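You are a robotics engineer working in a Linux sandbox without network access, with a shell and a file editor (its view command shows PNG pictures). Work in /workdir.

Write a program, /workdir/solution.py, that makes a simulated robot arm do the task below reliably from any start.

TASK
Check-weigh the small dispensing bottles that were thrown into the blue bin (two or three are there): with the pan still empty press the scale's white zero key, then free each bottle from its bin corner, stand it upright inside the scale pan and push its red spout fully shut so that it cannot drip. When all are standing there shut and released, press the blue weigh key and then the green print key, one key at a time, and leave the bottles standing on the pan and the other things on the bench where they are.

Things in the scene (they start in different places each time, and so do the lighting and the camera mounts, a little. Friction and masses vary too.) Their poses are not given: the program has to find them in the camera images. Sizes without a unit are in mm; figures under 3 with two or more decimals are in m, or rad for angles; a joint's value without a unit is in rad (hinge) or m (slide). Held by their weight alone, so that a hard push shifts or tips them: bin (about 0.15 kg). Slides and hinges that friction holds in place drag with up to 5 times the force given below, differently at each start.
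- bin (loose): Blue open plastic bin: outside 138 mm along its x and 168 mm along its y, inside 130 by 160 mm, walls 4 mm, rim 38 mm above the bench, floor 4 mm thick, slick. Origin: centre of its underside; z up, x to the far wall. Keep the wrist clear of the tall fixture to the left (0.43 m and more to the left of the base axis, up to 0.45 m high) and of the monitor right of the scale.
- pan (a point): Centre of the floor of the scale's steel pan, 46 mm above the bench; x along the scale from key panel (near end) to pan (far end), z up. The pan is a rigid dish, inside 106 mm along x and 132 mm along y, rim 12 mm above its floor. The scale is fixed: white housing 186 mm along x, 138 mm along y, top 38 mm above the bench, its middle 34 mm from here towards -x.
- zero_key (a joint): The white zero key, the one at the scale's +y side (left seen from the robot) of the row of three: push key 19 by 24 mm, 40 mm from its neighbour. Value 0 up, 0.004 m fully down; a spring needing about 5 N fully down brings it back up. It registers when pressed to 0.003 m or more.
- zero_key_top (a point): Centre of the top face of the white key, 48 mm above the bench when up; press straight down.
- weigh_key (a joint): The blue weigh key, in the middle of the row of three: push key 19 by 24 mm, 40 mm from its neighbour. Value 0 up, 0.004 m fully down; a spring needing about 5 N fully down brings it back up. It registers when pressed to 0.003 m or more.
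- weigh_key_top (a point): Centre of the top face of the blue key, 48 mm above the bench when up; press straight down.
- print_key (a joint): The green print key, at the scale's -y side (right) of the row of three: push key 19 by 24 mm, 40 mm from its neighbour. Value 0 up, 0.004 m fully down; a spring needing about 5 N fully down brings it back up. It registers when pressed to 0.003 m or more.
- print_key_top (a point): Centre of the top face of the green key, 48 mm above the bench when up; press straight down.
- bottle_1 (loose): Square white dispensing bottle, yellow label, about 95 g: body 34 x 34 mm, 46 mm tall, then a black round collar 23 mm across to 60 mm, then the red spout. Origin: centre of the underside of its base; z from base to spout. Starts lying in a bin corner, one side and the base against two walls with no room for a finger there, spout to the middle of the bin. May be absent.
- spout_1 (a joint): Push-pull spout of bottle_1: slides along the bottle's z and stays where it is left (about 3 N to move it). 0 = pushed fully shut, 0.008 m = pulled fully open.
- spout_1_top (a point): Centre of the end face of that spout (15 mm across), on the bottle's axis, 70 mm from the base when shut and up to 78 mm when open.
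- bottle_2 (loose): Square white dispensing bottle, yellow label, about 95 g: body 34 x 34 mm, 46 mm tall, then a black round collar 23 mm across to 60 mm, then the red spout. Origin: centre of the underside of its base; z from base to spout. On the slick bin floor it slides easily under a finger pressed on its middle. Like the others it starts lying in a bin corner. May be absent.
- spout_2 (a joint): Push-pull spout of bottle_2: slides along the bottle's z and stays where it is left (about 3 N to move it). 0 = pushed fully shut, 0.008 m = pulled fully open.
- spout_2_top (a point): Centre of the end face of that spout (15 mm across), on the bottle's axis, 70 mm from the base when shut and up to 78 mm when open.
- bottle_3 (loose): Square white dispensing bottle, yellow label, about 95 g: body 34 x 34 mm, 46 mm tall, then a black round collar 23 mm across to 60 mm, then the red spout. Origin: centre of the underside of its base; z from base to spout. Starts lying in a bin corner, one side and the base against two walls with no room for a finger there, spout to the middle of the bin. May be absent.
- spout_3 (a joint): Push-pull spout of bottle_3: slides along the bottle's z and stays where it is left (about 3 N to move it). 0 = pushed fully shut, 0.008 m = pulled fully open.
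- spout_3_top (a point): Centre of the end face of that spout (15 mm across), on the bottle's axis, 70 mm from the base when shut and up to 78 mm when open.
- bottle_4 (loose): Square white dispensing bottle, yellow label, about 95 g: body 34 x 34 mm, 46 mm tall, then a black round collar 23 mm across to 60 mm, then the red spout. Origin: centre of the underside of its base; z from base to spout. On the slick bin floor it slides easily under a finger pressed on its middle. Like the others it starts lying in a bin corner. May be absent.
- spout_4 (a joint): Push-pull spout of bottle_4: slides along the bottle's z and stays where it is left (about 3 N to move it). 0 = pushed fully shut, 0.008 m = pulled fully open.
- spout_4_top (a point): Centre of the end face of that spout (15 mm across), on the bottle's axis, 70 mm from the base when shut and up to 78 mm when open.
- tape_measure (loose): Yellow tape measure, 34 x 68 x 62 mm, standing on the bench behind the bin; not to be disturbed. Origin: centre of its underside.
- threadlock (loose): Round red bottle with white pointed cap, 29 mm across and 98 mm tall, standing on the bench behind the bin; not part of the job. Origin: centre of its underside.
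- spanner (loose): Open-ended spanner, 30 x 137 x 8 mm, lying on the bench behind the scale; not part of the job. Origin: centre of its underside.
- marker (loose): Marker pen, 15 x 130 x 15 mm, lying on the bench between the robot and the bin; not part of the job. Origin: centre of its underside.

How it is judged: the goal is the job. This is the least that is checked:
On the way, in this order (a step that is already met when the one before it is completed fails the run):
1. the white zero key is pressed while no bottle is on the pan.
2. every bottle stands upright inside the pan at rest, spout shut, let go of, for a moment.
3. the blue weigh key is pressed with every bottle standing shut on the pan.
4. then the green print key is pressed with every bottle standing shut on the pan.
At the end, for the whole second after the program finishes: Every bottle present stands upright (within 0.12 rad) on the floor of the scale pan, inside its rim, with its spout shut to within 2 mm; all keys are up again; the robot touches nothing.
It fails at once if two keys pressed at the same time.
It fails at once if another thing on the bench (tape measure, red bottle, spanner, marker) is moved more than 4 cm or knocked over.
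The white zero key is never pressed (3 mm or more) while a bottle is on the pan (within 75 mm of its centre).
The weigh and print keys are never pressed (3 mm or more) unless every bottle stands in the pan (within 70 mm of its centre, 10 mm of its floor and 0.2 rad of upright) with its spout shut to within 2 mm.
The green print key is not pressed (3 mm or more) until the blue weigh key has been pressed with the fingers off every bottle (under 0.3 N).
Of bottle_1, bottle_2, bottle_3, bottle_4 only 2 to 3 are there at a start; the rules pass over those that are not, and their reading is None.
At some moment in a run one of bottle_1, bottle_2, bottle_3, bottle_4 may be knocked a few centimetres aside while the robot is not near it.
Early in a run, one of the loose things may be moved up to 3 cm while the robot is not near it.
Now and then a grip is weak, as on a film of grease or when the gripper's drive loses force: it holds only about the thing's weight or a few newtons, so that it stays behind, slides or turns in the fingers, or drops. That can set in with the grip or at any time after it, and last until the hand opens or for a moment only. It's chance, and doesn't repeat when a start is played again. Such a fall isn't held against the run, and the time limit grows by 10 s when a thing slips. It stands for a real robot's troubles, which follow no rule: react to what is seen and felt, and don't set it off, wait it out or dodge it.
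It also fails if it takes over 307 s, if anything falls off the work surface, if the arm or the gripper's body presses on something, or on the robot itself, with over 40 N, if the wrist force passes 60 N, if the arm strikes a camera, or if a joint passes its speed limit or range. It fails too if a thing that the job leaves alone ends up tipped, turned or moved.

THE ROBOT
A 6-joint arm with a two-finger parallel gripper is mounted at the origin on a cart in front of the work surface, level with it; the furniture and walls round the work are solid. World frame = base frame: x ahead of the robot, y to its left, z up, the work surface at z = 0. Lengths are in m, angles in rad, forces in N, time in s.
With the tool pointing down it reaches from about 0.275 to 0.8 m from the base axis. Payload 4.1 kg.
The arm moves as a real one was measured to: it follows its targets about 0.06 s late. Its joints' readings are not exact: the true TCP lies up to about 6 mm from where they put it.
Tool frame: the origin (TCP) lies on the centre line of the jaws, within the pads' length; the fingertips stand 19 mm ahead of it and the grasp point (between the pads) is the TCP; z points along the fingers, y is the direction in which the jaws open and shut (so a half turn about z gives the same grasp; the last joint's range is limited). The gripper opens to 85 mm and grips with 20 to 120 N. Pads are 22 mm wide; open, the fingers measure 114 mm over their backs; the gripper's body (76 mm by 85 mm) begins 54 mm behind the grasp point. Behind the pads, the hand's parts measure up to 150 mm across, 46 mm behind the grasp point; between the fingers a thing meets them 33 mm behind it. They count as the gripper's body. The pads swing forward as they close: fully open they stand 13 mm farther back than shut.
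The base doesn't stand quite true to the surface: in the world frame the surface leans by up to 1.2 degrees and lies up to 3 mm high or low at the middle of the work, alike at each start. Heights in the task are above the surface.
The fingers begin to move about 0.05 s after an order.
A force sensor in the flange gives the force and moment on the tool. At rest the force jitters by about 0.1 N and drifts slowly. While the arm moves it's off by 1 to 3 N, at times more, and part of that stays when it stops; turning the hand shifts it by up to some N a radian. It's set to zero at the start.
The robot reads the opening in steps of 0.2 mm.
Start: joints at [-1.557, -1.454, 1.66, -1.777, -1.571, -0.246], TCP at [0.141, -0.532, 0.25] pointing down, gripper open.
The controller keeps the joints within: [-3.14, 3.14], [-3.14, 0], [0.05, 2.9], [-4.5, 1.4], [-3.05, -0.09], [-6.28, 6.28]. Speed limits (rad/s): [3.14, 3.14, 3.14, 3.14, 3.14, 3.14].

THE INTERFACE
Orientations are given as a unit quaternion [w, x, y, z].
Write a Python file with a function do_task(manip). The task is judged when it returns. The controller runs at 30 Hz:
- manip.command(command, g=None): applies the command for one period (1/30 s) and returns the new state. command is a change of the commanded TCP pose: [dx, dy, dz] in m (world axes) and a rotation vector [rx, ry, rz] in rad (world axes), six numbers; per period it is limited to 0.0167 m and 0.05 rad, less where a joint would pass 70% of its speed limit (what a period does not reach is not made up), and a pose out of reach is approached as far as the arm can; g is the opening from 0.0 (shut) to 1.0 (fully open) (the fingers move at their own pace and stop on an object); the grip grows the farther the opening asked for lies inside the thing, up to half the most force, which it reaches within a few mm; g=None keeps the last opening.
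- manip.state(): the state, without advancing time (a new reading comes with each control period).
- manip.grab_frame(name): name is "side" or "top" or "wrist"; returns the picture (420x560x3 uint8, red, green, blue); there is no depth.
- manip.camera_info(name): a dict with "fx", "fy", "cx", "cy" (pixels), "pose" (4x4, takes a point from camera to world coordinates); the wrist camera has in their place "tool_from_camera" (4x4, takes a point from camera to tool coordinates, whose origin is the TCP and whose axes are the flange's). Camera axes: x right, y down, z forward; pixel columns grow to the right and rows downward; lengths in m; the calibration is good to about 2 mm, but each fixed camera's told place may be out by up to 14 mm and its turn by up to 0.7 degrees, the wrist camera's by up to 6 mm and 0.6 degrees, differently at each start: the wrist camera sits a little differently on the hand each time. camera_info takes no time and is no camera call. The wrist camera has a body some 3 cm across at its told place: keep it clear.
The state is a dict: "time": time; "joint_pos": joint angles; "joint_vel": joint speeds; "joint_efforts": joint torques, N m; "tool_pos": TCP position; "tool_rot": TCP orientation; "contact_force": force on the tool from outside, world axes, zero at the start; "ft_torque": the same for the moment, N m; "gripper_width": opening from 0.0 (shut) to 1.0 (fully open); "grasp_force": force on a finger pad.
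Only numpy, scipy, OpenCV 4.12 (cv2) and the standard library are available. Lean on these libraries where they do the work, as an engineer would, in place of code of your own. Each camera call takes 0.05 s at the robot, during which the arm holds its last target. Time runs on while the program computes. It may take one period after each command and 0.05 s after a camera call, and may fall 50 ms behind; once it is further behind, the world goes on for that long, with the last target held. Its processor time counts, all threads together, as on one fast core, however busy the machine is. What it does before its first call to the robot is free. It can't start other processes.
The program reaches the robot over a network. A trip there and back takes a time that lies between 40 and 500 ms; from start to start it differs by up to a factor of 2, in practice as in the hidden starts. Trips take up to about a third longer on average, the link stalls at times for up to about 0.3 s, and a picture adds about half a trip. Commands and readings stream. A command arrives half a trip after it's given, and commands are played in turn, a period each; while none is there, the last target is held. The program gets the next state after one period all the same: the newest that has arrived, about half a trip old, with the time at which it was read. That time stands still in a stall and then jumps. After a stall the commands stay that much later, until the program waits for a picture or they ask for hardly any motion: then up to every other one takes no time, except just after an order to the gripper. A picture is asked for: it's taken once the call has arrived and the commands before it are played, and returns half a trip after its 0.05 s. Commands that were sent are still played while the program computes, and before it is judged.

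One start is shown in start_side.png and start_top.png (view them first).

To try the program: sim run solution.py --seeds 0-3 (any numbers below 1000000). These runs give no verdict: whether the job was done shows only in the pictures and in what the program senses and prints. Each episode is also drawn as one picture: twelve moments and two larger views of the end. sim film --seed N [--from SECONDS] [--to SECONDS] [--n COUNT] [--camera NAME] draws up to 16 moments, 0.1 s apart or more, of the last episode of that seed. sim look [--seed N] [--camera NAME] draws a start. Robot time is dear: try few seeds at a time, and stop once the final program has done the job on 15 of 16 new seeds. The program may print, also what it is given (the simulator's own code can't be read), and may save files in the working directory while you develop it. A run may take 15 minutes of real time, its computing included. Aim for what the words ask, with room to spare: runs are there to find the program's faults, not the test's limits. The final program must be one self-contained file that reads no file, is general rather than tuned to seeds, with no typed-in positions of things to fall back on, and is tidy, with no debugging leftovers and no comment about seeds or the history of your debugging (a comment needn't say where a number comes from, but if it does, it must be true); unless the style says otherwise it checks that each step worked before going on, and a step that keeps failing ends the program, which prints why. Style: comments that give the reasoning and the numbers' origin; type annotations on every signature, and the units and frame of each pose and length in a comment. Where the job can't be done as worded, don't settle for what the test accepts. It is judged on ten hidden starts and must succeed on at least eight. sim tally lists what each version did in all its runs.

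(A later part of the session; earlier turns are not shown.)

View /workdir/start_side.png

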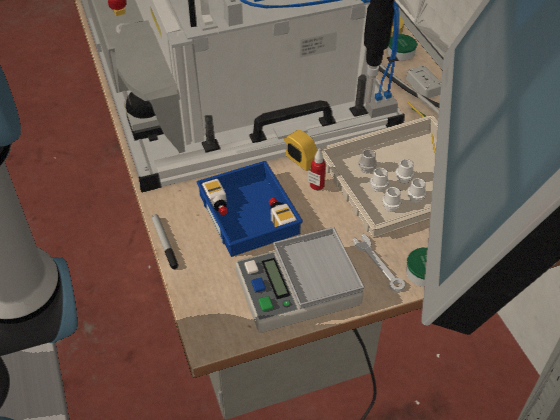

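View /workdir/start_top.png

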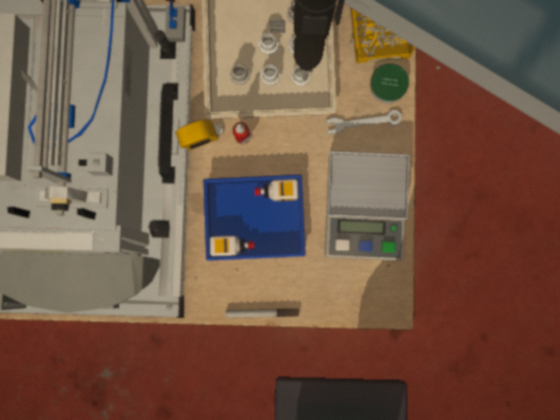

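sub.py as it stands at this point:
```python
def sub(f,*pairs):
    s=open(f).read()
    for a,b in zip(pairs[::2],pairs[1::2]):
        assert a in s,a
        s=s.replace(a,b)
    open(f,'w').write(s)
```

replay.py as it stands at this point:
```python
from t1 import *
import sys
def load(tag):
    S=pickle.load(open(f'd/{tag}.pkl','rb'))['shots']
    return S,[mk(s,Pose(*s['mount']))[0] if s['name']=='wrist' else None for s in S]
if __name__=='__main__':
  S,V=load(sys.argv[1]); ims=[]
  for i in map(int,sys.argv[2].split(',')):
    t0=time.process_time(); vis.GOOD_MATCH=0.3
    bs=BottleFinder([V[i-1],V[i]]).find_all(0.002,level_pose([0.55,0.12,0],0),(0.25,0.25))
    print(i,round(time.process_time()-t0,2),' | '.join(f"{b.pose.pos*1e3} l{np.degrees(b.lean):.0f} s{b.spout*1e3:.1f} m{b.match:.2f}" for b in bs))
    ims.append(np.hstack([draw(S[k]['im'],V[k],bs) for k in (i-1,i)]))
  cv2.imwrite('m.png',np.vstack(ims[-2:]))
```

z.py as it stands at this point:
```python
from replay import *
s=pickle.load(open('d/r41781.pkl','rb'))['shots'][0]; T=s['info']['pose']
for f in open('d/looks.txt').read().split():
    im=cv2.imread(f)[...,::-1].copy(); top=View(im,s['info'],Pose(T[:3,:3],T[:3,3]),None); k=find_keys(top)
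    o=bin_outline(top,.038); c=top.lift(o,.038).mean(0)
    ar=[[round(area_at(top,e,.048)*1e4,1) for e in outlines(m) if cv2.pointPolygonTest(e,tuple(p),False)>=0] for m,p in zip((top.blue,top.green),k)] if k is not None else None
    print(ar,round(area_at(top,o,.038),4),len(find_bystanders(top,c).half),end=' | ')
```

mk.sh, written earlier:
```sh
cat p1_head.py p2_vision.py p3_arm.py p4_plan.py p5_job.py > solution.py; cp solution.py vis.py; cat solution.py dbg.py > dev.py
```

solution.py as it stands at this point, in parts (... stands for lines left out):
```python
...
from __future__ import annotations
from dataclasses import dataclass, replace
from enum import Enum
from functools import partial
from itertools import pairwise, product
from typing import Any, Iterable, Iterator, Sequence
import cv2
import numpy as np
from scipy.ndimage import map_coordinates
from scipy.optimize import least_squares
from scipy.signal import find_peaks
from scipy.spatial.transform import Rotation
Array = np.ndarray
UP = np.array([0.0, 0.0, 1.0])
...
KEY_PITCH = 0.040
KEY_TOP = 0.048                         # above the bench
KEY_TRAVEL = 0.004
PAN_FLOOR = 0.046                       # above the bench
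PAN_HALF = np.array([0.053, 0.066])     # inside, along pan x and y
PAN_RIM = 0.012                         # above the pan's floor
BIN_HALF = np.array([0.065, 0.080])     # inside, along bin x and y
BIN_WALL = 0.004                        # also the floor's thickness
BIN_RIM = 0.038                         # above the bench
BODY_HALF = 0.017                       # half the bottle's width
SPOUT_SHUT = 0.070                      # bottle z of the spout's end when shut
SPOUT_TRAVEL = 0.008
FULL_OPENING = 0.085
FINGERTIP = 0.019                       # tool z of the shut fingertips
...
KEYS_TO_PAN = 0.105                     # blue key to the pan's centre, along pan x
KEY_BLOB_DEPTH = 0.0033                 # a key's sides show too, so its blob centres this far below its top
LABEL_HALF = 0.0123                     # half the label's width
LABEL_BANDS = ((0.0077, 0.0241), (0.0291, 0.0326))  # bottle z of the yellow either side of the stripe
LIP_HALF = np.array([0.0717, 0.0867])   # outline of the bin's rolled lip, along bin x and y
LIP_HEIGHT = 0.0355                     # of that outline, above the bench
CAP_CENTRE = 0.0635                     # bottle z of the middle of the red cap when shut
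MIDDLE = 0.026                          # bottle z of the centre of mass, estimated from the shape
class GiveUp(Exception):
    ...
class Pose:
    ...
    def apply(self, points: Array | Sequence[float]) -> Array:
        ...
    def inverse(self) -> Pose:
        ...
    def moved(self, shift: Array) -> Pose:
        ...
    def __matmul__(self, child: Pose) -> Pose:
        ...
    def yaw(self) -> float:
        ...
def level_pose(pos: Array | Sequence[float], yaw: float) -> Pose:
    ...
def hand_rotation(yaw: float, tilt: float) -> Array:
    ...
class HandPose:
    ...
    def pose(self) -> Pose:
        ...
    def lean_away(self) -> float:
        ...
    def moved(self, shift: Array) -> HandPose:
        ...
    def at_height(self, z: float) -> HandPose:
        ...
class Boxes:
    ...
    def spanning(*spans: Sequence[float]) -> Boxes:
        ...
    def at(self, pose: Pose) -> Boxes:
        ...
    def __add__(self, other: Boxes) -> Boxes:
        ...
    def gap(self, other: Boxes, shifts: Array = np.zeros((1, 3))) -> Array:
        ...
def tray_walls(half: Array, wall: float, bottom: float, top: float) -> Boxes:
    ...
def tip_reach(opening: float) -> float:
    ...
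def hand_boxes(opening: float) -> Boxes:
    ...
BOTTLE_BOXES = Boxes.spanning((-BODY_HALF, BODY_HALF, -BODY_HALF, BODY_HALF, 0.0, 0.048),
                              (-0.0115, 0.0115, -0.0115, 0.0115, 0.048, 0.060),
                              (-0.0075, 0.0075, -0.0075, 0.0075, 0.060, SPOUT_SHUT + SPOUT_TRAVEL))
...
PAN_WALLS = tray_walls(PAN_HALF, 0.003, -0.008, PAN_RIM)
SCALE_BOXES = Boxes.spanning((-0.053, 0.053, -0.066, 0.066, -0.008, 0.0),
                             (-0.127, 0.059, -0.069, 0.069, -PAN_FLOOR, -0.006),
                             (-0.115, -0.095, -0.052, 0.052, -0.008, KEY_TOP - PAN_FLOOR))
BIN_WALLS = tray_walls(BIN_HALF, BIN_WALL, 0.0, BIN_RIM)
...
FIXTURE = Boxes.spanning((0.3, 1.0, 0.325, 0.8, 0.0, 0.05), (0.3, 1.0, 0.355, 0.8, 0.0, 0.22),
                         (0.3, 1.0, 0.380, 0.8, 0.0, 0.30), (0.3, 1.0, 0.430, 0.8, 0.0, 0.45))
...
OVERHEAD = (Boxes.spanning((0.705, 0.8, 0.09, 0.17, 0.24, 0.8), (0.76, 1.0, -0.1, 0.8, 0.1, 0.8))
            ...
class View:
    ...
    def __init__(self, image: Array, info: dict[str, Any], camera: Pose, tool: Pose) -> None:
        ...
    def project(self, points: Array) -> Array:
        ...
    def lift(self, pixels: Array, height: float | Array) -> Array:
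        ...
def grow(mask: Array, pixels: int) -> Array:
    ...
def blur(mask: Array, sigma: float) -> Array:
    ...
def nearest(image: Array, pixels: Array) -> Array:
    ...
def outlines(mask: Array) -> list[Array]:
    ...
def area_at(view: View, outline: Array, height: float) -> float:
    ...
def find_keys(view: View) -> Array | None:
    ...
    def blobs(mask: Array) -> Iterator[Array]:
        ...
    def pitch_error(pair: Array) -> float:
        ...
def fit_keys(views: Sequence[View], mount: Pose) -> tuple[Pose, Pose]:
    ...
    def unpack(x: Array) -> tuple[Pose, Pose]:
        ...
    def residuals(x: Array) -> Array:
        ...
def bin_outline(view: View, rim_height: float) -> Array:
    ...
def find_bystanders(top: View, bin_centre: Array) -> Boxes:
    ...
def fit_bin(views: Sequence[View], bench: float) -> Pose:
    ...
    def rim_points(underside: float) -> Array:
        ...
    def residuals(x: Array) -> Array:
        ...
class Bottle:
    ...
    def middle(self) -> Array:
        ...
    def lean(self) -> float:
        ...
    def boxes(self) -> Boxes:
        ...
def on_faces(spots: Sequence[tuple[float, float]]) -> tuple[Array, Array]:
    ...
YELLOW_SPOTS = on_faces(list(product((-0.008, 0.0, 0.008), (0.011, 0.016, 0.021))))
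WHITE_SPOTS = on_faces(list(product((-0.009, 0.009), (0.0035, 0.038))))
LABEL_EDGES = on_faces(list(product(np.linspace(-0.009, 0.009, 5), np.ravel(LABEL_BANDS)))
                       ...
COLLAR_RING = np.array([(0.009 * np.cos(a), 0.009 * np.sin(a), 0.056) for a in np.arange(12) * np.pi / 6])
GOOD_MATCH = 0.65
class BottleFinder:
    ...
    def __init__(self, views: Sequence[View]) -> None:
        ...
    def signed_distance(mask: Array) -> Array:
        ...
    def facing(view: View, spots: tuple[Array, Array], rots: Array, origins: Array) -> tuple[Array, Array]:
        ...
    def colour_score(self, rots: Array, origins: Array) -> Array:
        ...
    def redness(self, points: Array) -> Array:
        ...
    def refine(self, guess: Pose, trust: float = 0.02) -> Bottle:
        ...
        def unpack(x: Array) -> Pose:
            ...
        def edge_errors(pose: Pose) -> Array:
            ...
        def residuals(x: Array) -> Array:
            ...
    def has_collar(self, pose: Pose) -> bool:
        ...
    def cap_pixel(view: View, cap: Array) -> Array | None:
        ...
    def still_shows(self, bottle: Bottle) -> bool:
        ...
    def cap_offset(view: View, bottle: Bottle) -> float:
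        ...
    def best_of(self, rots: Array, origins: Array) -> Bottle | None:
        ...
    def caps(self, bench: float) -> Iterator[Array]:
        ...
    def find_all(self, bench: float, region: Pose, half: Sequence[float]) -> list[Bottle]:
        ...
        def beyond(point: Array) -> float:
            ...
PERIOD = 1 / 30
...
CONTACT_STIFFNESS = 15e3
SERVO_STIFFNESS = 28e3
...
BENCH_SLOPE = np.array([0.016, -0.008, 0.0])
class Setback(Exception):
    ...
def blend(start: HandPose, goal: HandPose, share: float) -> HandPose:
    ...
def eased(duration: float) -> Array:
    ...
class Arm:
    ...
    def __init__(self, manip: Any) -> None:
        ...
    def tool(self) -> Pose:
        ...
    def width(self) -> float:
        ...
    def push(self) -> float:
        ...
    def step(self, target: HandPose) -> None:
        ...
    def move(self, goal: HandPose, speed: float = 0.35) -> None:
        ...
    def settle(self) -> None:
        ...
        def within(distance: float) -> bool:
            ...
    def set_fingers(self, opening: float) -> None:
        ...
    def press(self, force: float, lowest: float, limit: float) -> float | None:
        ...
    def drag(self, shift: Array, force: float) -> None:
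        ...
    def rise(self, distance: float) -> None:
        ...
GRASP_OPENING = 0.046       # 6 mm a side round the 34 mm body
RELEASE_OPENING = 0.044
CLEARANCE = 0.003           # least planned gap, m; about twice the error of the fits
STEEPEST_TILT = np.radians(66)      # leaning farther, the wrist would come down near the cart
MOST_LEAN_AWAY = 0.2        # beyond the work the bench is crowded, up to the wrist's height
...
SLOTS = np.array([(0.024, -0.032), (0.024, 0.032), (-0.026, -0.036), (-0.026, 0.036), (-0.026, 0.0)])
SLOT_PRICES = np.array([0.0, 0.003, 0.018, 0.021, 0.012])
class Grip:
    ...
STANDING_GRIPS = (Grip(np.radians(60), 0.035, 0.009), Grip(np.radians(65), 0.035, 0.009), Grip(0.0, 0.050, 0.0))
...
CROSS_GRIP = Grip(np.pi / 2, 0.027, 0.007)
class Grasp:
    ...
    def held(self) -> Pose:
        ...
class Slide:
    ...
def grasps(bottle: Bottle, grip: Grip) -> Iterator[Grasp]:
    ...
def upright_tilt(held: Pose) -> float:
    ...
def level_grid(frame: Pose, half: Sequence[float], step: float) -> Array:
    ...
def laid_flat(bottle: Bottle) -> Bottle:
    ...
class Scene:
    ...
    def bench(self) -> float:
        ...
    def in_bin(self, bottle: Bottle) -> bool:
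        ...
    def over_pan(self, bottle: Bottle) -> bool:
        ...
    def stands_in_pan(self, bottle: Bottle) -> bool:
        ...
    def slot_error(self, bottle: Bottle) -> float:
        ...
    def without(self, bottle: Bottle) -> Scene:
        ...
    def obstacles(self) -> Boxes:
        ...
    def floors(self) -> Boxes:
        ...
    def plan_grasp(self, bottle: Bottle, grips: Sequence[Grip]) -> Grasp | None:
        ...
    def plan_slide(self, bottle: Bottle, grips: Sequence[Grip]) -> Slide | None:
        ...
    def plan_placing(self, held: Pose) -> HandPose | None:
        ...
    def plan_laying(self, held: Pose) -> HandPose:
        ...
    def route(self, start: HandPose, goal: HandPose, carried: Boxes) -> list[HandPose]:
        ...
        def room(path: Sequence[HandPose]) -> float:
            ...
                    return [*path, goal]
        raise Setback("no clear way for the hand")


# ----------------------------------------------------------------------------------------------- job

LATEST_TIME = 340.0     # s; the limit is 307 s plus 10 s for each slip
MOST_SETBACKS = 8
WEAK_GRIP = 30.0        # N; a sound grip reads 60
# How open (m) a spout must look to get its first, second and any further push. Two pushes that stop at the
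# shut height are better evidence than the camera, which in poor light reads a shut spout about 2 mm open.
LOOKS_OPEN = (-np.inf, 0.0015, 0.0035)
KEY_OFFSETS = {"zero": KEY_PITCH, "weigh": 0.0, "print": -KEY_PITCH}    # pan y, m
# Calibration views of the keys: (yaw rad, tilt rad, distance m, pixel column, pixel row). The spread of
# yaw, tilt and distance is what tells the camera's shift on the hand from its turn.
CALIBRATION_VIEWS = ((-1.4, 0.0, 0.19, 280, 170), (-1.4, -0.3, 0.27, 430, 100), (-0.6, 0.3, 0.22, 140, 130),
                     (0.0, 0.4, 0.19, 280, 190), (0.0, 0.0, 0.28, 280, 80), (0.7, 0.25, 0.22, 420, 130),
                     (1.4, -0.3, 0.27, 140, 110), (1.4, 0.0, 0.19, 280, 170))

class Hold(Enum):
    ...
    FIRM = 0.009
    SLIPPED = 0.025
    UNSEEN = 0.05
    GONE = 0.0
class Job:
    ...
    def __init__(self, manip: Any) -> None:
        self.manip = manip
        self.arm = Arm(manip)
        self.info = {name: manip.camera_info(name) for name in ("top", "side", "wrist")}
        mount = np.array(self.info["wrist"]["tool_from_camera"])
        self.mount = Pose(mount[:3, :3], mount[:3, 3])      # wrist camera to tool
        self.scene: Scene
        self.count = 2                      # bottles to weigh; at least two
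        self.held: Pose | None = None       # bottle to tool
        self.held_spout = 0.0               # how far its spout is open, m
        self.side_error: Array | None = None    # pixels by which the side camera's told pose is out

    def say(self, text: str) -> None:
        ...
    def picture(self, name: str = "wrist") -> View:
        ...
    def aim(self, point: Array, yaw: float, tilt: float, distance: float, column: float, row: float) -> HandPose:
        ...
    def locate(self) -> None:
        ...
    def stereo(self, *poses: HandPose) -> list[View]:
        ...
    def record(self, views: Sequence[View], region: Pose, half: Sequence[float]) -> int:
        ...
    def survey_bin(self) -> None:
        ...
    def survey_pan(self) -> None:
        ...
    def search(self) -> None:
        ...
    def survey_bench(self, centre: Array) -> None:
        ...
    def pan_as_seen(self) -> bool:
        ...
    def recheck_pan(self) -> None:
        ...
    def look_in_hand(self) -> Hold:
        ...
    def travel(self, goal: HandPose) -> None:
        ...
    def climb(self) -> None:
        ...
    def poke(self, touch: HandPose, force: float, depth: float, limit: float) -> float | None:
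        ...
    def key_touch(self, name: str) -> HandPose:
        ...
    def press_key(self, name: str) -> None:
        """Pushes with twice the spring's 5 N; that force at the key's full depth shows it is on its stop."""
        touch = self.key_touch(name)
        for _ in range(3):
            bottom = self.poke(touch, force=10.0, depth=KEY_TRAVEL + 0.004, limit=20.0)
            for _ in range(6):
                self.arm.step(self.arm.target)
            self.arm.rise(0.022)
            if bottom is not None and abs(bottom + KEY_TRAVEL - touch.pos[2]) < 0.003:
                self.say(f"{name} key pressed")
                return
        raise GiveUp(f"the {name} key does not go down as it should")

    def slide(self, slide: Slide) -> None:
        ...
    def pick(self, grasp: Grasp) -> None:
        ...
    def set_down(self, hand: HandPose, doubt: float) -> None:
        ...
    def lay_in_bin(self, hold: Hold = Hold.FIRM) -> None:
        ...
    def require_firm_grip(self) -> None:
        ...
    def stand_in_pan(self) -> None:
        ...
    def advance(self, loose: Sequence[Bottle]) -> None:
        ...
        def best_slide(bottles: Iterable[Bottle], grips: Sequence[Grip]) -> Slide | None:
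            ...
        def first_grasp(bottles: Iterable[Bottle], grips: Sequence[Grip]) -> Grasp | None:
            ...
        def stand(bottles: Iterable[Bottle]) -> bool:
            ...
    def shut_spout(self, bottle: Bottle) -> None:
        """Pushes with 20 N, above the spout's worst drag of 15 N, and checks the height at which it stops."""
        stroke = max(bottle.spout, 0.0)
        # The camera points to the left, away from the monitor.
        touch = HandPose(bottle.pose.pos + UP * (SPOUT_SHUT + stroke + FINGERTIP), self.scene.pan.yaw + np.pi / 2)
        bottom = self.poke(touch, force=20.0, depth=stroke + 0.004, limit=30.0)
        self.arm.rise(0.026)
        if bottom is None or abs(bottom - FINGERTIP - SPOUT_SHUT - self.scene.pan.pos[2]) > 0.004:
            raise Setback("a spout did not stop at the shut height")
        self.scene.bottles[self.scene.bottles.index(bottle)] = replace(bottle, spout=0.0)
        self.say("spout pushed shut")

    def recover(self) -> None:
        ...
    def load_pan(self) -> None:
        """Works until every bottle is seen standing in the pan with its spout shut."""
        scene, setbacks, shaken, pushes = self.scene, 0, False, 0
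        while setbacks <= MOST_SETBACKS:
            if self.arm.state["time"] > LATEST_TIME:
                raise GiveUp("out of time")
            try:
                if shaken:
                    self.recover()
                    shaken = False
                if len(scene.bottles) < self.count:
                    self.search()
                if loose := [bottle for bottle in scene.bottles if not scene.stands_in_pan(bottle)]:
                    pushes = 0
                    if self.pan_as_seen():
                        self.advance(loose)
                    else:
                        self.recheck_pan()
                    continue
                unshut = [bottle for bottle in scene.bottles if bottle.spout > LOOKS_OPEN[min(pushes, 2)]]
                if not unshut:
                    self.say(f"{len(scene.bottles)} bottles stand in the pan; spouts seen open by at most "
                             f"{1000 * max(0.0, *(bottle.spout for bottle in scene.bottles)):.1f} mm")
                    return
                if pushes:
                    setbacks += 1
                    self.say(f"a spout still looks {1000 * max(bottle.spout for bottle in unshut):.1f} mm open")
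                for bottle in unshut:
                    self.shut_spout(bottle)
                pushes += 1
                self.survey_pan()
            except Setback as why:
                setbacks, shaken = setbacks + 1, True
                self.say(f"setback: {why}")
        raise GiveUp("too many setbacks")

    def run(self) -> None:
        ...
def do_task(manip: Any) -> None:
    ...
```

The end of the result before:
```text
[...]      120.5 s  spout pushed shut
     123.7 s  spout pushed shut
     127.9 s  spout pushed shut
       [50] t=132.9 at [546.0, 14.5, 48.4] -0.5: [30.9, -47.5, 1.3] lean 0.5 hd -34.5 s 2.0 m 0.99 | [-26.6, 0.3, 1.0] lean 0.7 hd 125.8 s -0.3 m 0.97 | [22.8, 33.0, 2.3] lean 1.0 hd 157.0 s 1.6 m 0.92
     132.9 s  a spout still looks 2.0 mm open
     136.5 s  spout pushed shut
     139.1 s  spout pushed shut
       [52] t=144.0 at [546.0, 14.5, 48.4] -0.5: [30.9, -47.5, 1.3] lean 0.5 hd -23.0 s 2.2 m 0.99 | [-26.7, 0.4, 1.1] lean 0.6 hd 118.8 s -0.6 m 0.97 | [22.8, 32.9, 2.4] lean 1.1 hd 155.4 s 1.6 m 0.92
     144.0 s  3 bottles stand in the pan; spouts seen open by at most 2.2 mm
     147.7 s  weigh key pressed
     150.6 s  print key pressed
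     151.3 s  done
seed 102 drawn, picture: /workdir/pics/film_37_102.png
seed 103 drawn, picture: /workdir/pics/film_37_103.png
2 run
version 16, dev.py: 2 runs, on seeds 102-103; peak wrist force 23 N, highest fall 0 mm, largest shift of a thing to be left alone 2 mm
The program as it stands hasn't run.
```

```bash
cd /workdir && python - <<'E'
import pickle,glob,numpy as np
for f in sorted(glob.glob('d/r*.pkl')):
    L=pickle.load(open(f,'rb'))['log']; out=[]
    for lo,hi,F in ((.06,.07,10),(.13,.15,20)):
        idx=np.where((L[:,11]<.002)&(L[:,10]>=F)&(L[:,6]>lo)&(L[:,6]<hi)&(L[:,5]<.11))[0]
        out.append([1e3*(L[g[0],6]-.016*L[g[0],4]+.008*L[g[0],5]) for g in np.split(idx,np.where(np.diff(idx)>30)[0]+1) if len(g)])
    k=out[0][0]; print(f,np.round(np.array(out[0])-k,2),np.round(np.array(out[1])-k-72,2))
E
```

```text
d/r38818.pkl [ 0.   -0.    0.06] [-0.14 -0.13 -0.22]
d/r38874.pkl [0.   0.05 0.06] [-0.17 -0.1  -0.1 ]
d/r39104.pkl [ 0.    0.02 -0.13] [-0.2  -0.17 -0.19]
d/r39520.pkl [0.   0.12 0.03] [-0.02 -0.11 -0.09]
d/r39833.pkl [ 0.   -0.12 -0.01] [-0.22 -0.18 -0.22 -0.25 -0.25]
d/r40341.pkl [0.] []
d/r41060.pkl [ 0.   -0.03 -0.07] [-0.15 -0.16 -0.22]
d/r41451.pkl [0.   0.02 0.09] [-0.16 -0.14]
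d/r41781.pkl [ 0.   -0.02 -0.03] [-0.19 -0.24]
d/r42356.pkl [0.   0.02 0.03] [-0.13 -0.15 -0.23]
```

```bash
cd /workdir && python - <<'E'
from sub import sub
sub('p5_job.py','''# How open (m) a spout must look to get its first, second and any further push. Two pushes that stop at the
# shut height are better evidence than the camera, which in poor light reads a shut spout about 2 mm open.
LOOKS_OPEN = (-np.inf, 0.0015, 0.0035)
''','''LOOKS_OPEN = 0.0035     # m; in poor light the camera reads a shut spout about 2 mm open
''','shaken, pushes = self.scene, 0, False, 0','shaken, pressed = self.scene, 0, False, False',
'                    pushes = 0\n','                    pressed = False\n',
'''                unshut = [bottle for bottle in scene.bottles if bottle.spout > LOOKS_OPEN[min(pushes, 2)]]
                if not unshut:
                    self.say(f"{len(scene.bottles)} bottles stand in the pan; spouts seen open by at most "
                             f"{1000 * max(0.0, *(bottle.spout for bottle in scene.bottles)):.1f} mm")
                    return
                if pushes:
                    setbacks += 1
                    self.say(f"a spout still looks {1000 * max(bottle.spout for bottle in unshut):.1f} mm open")
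''','''                # Every spout gets one push, which is checked by touch; the camera is a second opinion.
                unshut = [bottle for bottle in scene.bottles if not pressed or bottle.spout > LOOKS_OPEN]
                if not unshut:
                    self.say(f"{len(scene.bottles)} bottles stand shut in the pan")
                    return
                if pressed:
                    setbacks += 1
                    self.say("a spout still looks open")
''','                pushes += 1\n','                pressed = True\n',
'''        """Pushes with 20 N, above the spout's worst drag of 15 N, and checks the height at which it stops."""''',
'''        """Pushes with 20 N, above the spout's worst drag of 15 N, and checks the height at which it stops
        against the keys' stop. Heights felt this way were measured to agree within 0.3 mm."""''',
'''        if bottom is None or abs(bottom - FINGERTIP - SPOUT_SHUT - self.scene.pan.pos[2]) > 0.004:
''','''        shut = self.key_stop + BENCH_SLOPE @ touch.pos + PAN_FLOOR + SPOUT_SHUT - (KEY_TOP - KEY_TRAVEL)
        if bottom is None or abs(bottom - shut) > 0.001:
''','''self.say("spout pushed shut")''','''self.say(f"spout pushed shut, within {1000 * abs(bottom - shut):.1f} mm by touch")''',
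'''                self.say(f"{name} key pressed")
''','''                self.key_stop = bottom - BENCH_SLOPE @ touch.pos
                self.say(f"{name} key pressed")
''','''        self.side_error: Array''','''        self.key_stop = 0.0                 # TCP height on a key fully down, less the bench's slope; world, m
        self.side_error: Array''')
E
sh mk.sh; awk 'length>120' solution.py; sim run solution.py --seeds 200-203; sim tally | tail -2
```

```text
seed 200: ran (142.41 s, 1.2 s of it while the program computed)
  peaks (forces smoothed over 0.04 s; joint_speed as a share of its limit): {'wrist_N': 22.06, 'joint_speed': 0.48}
  printed:
      17.0 s  zero key pressed
      19.7 s  3 bottles in the bin
      19.7 s  sliding a bottle by 60 mm
      37.0 s  gripping a bottle with the hand tilted -30 degrees
      52.8 s  bottle set down in the pan
      58.6 s  sliding a bottle by 30 mm
      68.4 s  gripping a bottle with the hand tilted -25 degrees
      83.0 s  bottle set down in the pan
      89.0 s  sliding a bottle by 35 mm
      99.1 s  gripping a bottle with the hand tilted -25 degrees
     115.5 s  bottle set down in the pan
     123.0 s  spout pushed shut, within 0.1 mm by touch
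     127.0 s  spout pushed shut, within 0.2 mm by touch
     130.3 s  spout pushed shut, within 0.2 mm by touch
     133.8 s  3 bottles stand shut in the pan
     137.6 s  weigh key pressed
     140.4 s  print key pressed
     141.1 s  done
seed 201: ran (228.07 s, 3.2 s of it while the program computed)
  peaks (forces smoothed over 0.04 s; joint_speed as a share of its limit): {'wrist_N': 21.95, 'joint_speed': 0.48}
  printed:
      18.3 s  zero key pressed
      20.6 s  3 bottles in the bin
      20.6 s  sliding a bottle by 35 mm
      31.1 s  gripping a bottle with the hand tilted -25 degrees
      47.7 s  bottle set down in the pan
      54.1 s  sliding a bottle by 30 mm
      64.5 s  gripping a bottle with the hand tilted -30 degrees
      82.0 s  bottle set down in the pan
      88.3 s  sliding a bottle by 30 mm
      98.3 s  gripping a bottle with the hand tilted -30 degrees
     115.0 s  bottle set down in the pan
     124.4 s  spout pushed shut, within 0.1 mm by touch
     127.8 s  spout pushed shut, within 0.2 mm by touch
     132.7 s  spout pushed shut, within 0.2 mm by touch
     137.8 s  a spout still looks open
     142.6 s  spout pushed shut, within 0.1 mm by touch
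     147.6 s  a spout still looks open
     152.2 s  spout pushed shut, within 0.1 mm by touch
     157.3 s  a spout still looks open
     162.1 s  spout pushed shut, within 0.1 mm by touch
     167.5 s  a spout still looks open
     172.1 s  spout pushed shut, within 0.1 mm by touch
     177.2 s  a spout still looks open
     181.9 s  spout pushed shut, within 0.1 mm by touch
     186.8 s  a spout still looks open
     191.5 s  spout pushed shut, within 0.2 mm by touch
     196.6 s  a spout still looks open
     201.7 s  spout pushed shut, within 0.1 mm by touch
     206.8 s  a spout still looks open
     211.5 s  spout pushed shut, within 0.2 mm by touch
     216.5 s  a spout still looks open
     221.5 s  spout pushed shut, within 0.1 mm by touch
    stopped: too many setbacks
seed 202: ran (130.99 s, 0.7 s of it while the program computed)
  peaks (forces smoothed over 0.04 s; joint_speed as a share of its limit): {'wrist_N': 23.96, 'joint_speed': 0.49}
  printed:
      17.5 s  zero key pressed
      19.8 s  2 bottles in the bin
      19.8 s  sliding a bottle by 30 mm
      30.0 s  gripping a bottle with the hand tilted -25 degrees
      46.4 s  bottle set down in the pan
      52.3 s  a bottle on the pan seems to have moved
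      55.4 s  sliding a bottle by 35 mm
      65.4 s  gripping a bottle with the hand tilted -25 degrees
      82.7 s  setback: the bottle slipped in the fingers and was put back
      90.0 s  gripping a bottle with the hand tilted -30 degrees
     106.3 s  bottle set down in the pan
     115.1 s  spout pushed shut, within 0.1 mm by touch
     118.0 s  spout pushed shut, within 0.2 mm by touch
     122.3 s  2 bottles stand shut in the pan
     126.1 s  weigh key pressed
     129.1 s  print key pressed
     129.6 s  done
seed 203: ran (98.9 s, 0.62 s of it while the program computed)
  peaks (forces smoothed over 0.04 s; joint_speed as a share of its limit): {'wrist_N': 21.0, 'joint_speed': 0.49}
  printed:
      17.8 s  zero key pressed
      19.9 s  2 bottles in the bin
      19.9 s  sliding a bottle by 30 mm
      29.8 s  gripping a bottle with the hand tilted -25 degrees
      44.4 s  bottle set down in the pan
      50.4 s  sliding a bottle by 35 mm
      60.7 s  gripping a bottle with the hand tilted -25 degrees
      75.4 s  bottle set down in the pan
      83.3 s  spout pushed shut, within 0.2 mm by touch
      86.8 s  spout pushed shut, within 0.2 mm by touch
      90.5 s  2 bottles stand shut in the pan
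      94.2 s  weigh key pressed
      96.9 s  print key pressed
      97.5 s  done
seed 200 drawn, picture: /workdir/pics/film_41_200.png
seed 201 drawn, picture: /workdir/pics/film_41_201.png
seed 202 drawn, picture: /workdir/pics/film_41_202.png
seed 203 drawn, picture: /workdir/pics/film_41_203.png
4 run
version 16, dev.py: 2 runs, on seeds 102-103; peak wrist force 23 N, highest fall 0 mm, largest shift of a thing to be left alone 2 mm
version 17, solution.py as it stands: 4 runs, on seeds 200-203; peak wrist force 24 N, highest fall 0 mm, largest shift of a thing to be left alone 4 mm
```

View /workdir/pics/film_41_201.png

```bash
cd /workdir && sed 's/^MOST_SETBACKS = 8/MOST_SETBACKS = 8/; s/self.say("a spout still looks open")/raise GiveUp("looks open")/' dev.py > dev2.py && sim run dev2.py --seeds 201 | grep -v 'side check\|press t\|drag'
```

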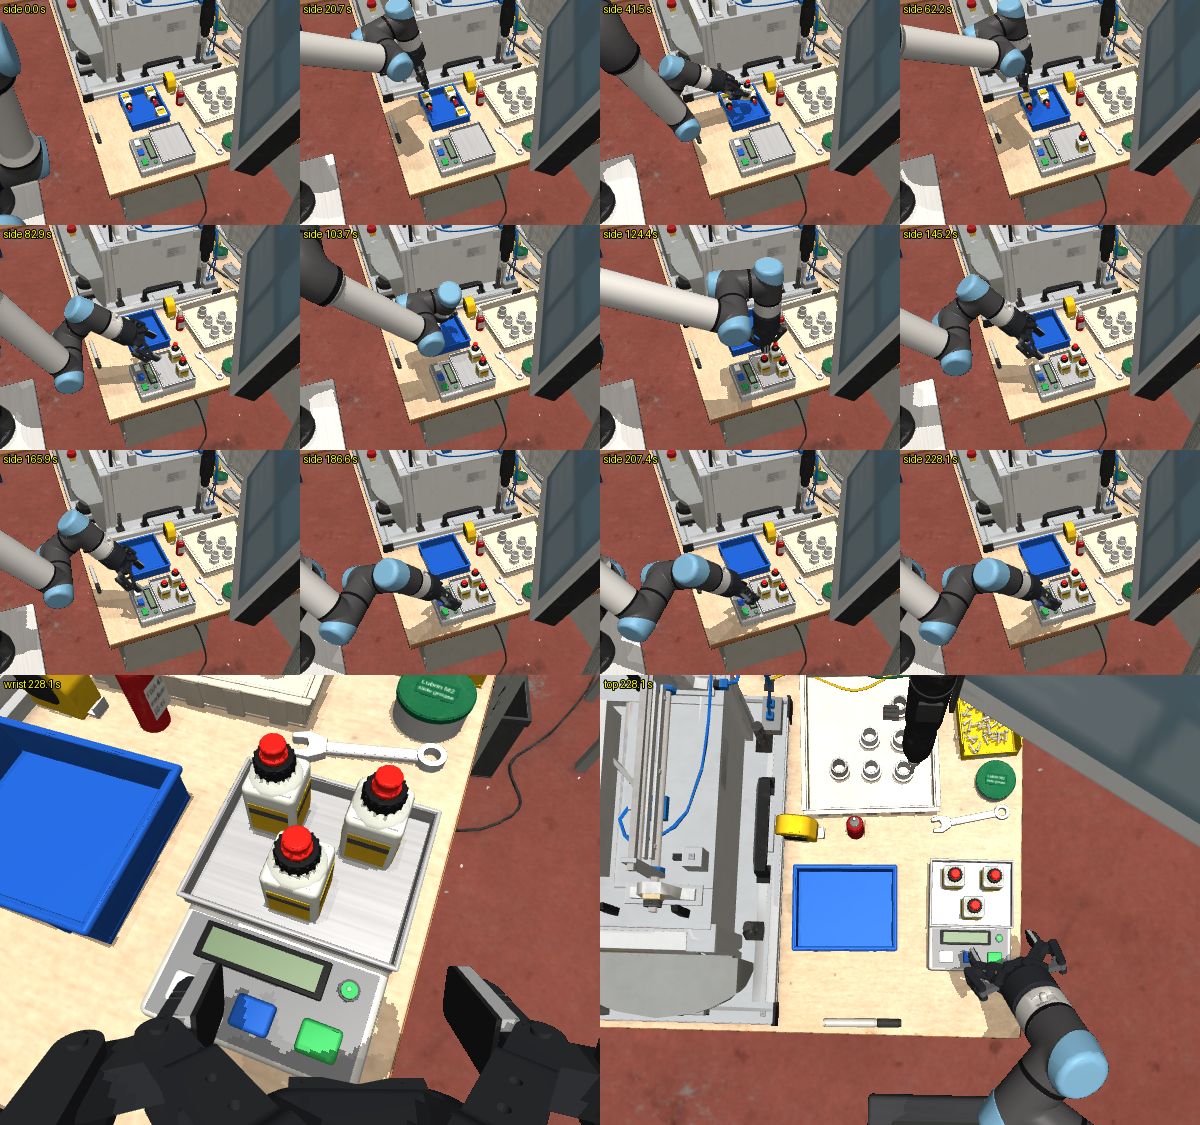

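```text
seed 201: ran (138.32 s, 1.21 s of it while the program computed)
  peaks (forces smoothed over 0.04 s; joint_speed as a share of its limit): {'wrist_N': 21.95, 'joint_speed': 0.48}
  printed:
    r38055
      18.3 s  zero key pressed
       [11] t=20.6 at [557.3, 224.7, 1.9] 1.9: [47.9, -78.8, 23.0] lean 90.3 hd 90.4 s 7.7 m 0.99 | [-47.2, 78.2, 19.2] lean 88.4 hd -90.3 s 6.9 m 0.99 | [47.6, 78.7, 21.0] lean 88.7 hd -90.2 s 8.0 m 0.94
      20.6 s  3 bottles in the bin
      20.6 s  sliding a bottle by 35 mm
       [13] t=31.1 at [557.4, 224.8, 1.9] 2.1: [-47.3, 78.2, 19.5] lean 88.5 hd -90.3 s 6.9 m 0.99 | [12.5, -73.8, 23.1] lean 90.6 hd 90.0 s 7.6 m 0.99 | [47.7, 78.7, 20.8] lean 88.7 hd -90.3 s 8.0 m 0.95
      31.1 s  gripping a bottle with the hand tilted -25 degrees
       [14] refine d=[0.1, 0.1, -0.6] rot=[0.2, -0.4, 0.4] m=0.97 w=46.1 gf=0
       [15] refine d=[0.5, -0.1, -0.5] rot=[-0.9, -0.4, 0.8] m=0.96 w=32.8 gf=62
       [16] refine d=[0.6, -0.3, -0.8] rot=[-0.5, -0.5, 0.6] m=0.96 w=32.8 gf=61
       [17] refine d=[0.6, -0.3, -0.9] rot=[-0.0, -0.5, 0.7] m=0.96 w=32.8 gf=62
      47.2 s  bottle set down in the pan
       [19] t=50.9 at [585.6, 16.1, 49.2] 0.9: [23.4, -31.7, 1.2] lean 0.8 hd 150.2 s 6.5 m 0.98
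       [21] t=53.4 at [557.3, 224.8, 2.0] 2.1: [-47.5, 78.2, 19.5] lean 88.5 hd -90.1 s 6.8 m 0.99 | [47.3, 78.4, 21.4] lean 88.5 hd -90.1 s 7.8 m 0.95
      53.6 s  sliding a bottle by 30 mm
       [24] t=63.6 at [557.4, 224.9, 2.0] 2.1: [-47.6, 78.1, 19.4] lean 88.4 hd -90.0 s 6.7 m 0.99 | [17.8, 73.8, 21.9] lean 89.9 hd -90.3 s 8.0 m 0.99
      63.8 s  gripping a bottle with the hand tilted -30 degrees
       [26] refine d=[-0.1, -0.7, -0.1] rot=[0.5, 0.0, -0.1] m=0.97 w=46.1 gf=0
       [27] refine d=[0.5, -0.5, -0.4] rot=[0.6, 0.8, 0.2] m=0.95 w=32.8 gf=62
       [28] refine d=[-0.1, -0.3, 0.1] rot=[0.4, 0.2, 0.1] m=0.95 w=32.8 gf=62
       [30] refine d=[0.1, -0.3, -0.0] rot=[0.3, 0.7, 0.2] m=0.95 w=32.8 gf=62
      80.7 s  bottle set down in the pan
       [32] t=83.9 at [585.6, 16.1, 49.2] 0.9: [23.3, -31.6, 1.2] lean 0.7 hd 149.5 s 6.4 m 0.98 | [24.4, 32.1, -0.8] lean 0.9 hd 81.8 s 10.3 m 0.94
       [34] t=86.8 at [557.4, 224.8, 2.0] 2.0: [-47.5, 78.1, 19.3] lean 88.4 hd -90.2 s 6.8 m 0.99
      87.0 s  sliding a bottle by 30 mm
       [37] t=96.7 at [557.4, 224.9, 1.9] 2.0: [-17.8, 73.2, 21.0] lean 89.1 hd -89.9 s 6.8 m 0.99
      96.8 s  gripping a bottle with the hand tilted -30 degrees
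       [39] refine d=[-0.3, -0.5, -0.2] rot=[0.0, 0.7, -0.1] m=0.97 w=46.1 gf=0
       [40] refine d=[0.6, -0.4, -0.8] rot=[0.3, 0.9, 0.3] m=0.95 w=32.8 gf=61
       [41] refine d=[-0.3, -0.3, 0.2] rot=[0.4, 0.0, 0.2] m=0.95 w=32.8 gf=61
       [43] refine d=[-0.4, -0.3, 0.4] rot=[0.4, 0.0, 0.2] m=0.95 w=32.8 gf=61
     114.2 s  bottle set down in the pan
       [45] t=117.4 at [585.6, 16.1, 49.2] 0.9: [-26.0, 0.1, 0.6] lean 0.8 hd 127.5 s 5.7 m 0.97 | [23.6, -32.0, 1.3] lean 1.2 hd 142.2 s 6.5 m 0.85 | [24.6, 32.3, -0.7] lean 0.8 hd 95.9 s 10.4 m 0.83
     123.7 s  spout pushed shut, within 0.1 mm by touch
     127.2 s  spout pushed shut, within 0.1 mm by touch
     131.9 s  spout pushed shut, within 0.1 mm by touch
       [47] t=136.9 at [585.6, 16.1, 49.2] 0.9: [-25.8, 0.1, 0.1] lean 0.7 hd 132.3 s -0.7 m 0.97 | [23.7, -31.9, 1.2] lean 1.0 hd 153.9 s 0.2 m 0.90 | [24.5, 32.3, -0.3] lean 0.7 hd 94.2 s 4.8 m 0.85
    stopped: looks open
seed 201 drawn, picture: /workdir/pics/film_42_201.png
1 run
```

```bash
cd /workdir && cat > z.py <<'E'
from replay import *
S,V=load(sys.argv[1]); i=int(sys.argv[2])
bs=BottleFinder([V[i-1],V[i]]).find_all(0.002,level_pose([0.55,0.02,0],0),(0.1,0.1)); rows=[]
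for k in (i-1,i):
    v=V[k]; m=np.zeros_like(S[k]['im']); m[v.pale]=(200,200,200); m[v.black]=(60,60,60); m[v.yellow]=(220,220,0); m[v.red]=(255,0,0)
    rows.append(np.vstack([draw(x,v,bs)[60:520,360:900] for x in (S[k]['im'],m)]))
cv2.imwrite('m.png',cv2.resize(np.hstack(rows),None,fx=1.4,fy=1.4))
E
python z.py r38055 47
```

View /workdir/m.png

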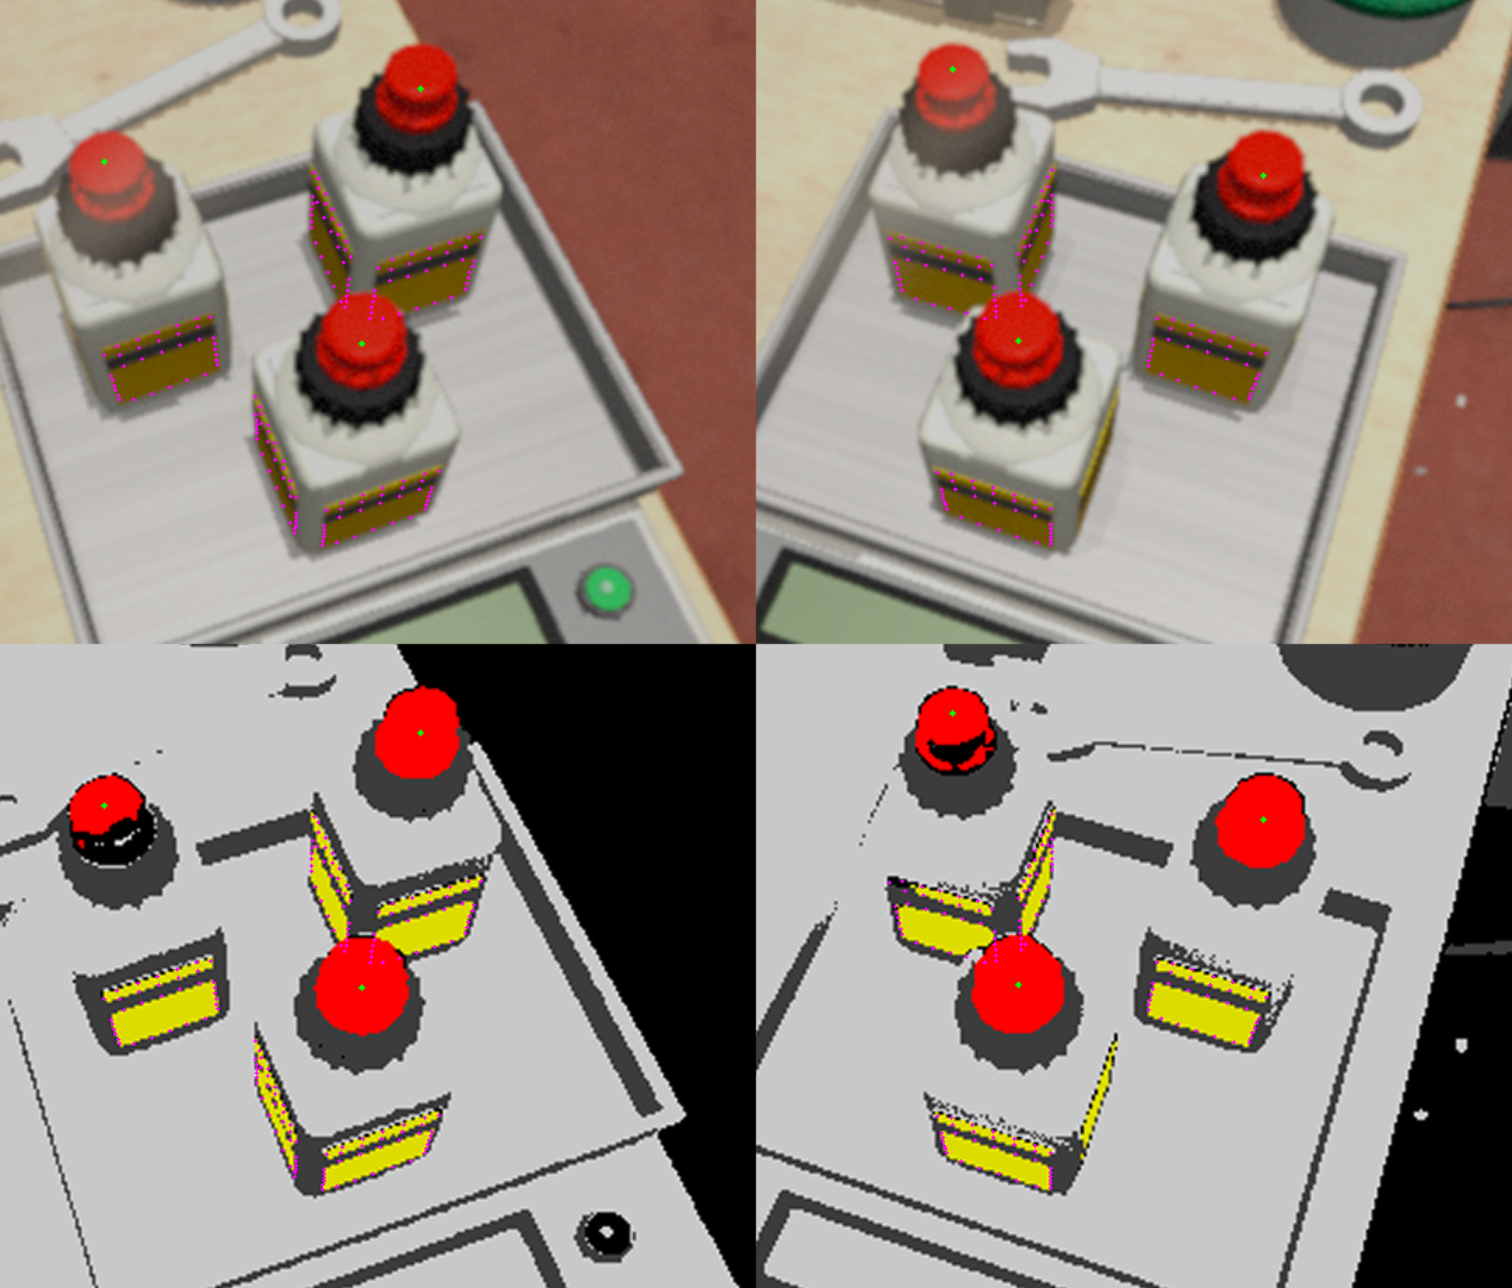

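```bash
cd /workdir && python - <<'E'
import pickle,glob,cv2,numpy as np
out=[]
for f in sorted(glob.glob('d/r*.pkl')):
    S=pickle.load(open(f,'rb'))['shots']
    M=np.min([cv2.blur(s['im'],(3,3)).min(2) for s in S if s['name']=='wrist' and s['im'].shape[0]>9],0)
    I=cv2.applyColorMap(np.uint8(np.clip(cv2.erode(M,np.ones((7,7)))*4.,0,255)),cv2.COLORMAP_JET); cv2.putText(I,f[2:8],(5,25),0,.8,(255,255,255),2); out.append(cv2.resize(I,None,fx=.7,fy=.7))
while len(out)%4: out.append(out[0]*0)
cv2.imwrite('m.png',np.vstack([np.hstack(out[i:i+4]) for i in range(0,len(out),4)]))
E
```

View /workdir/m.png

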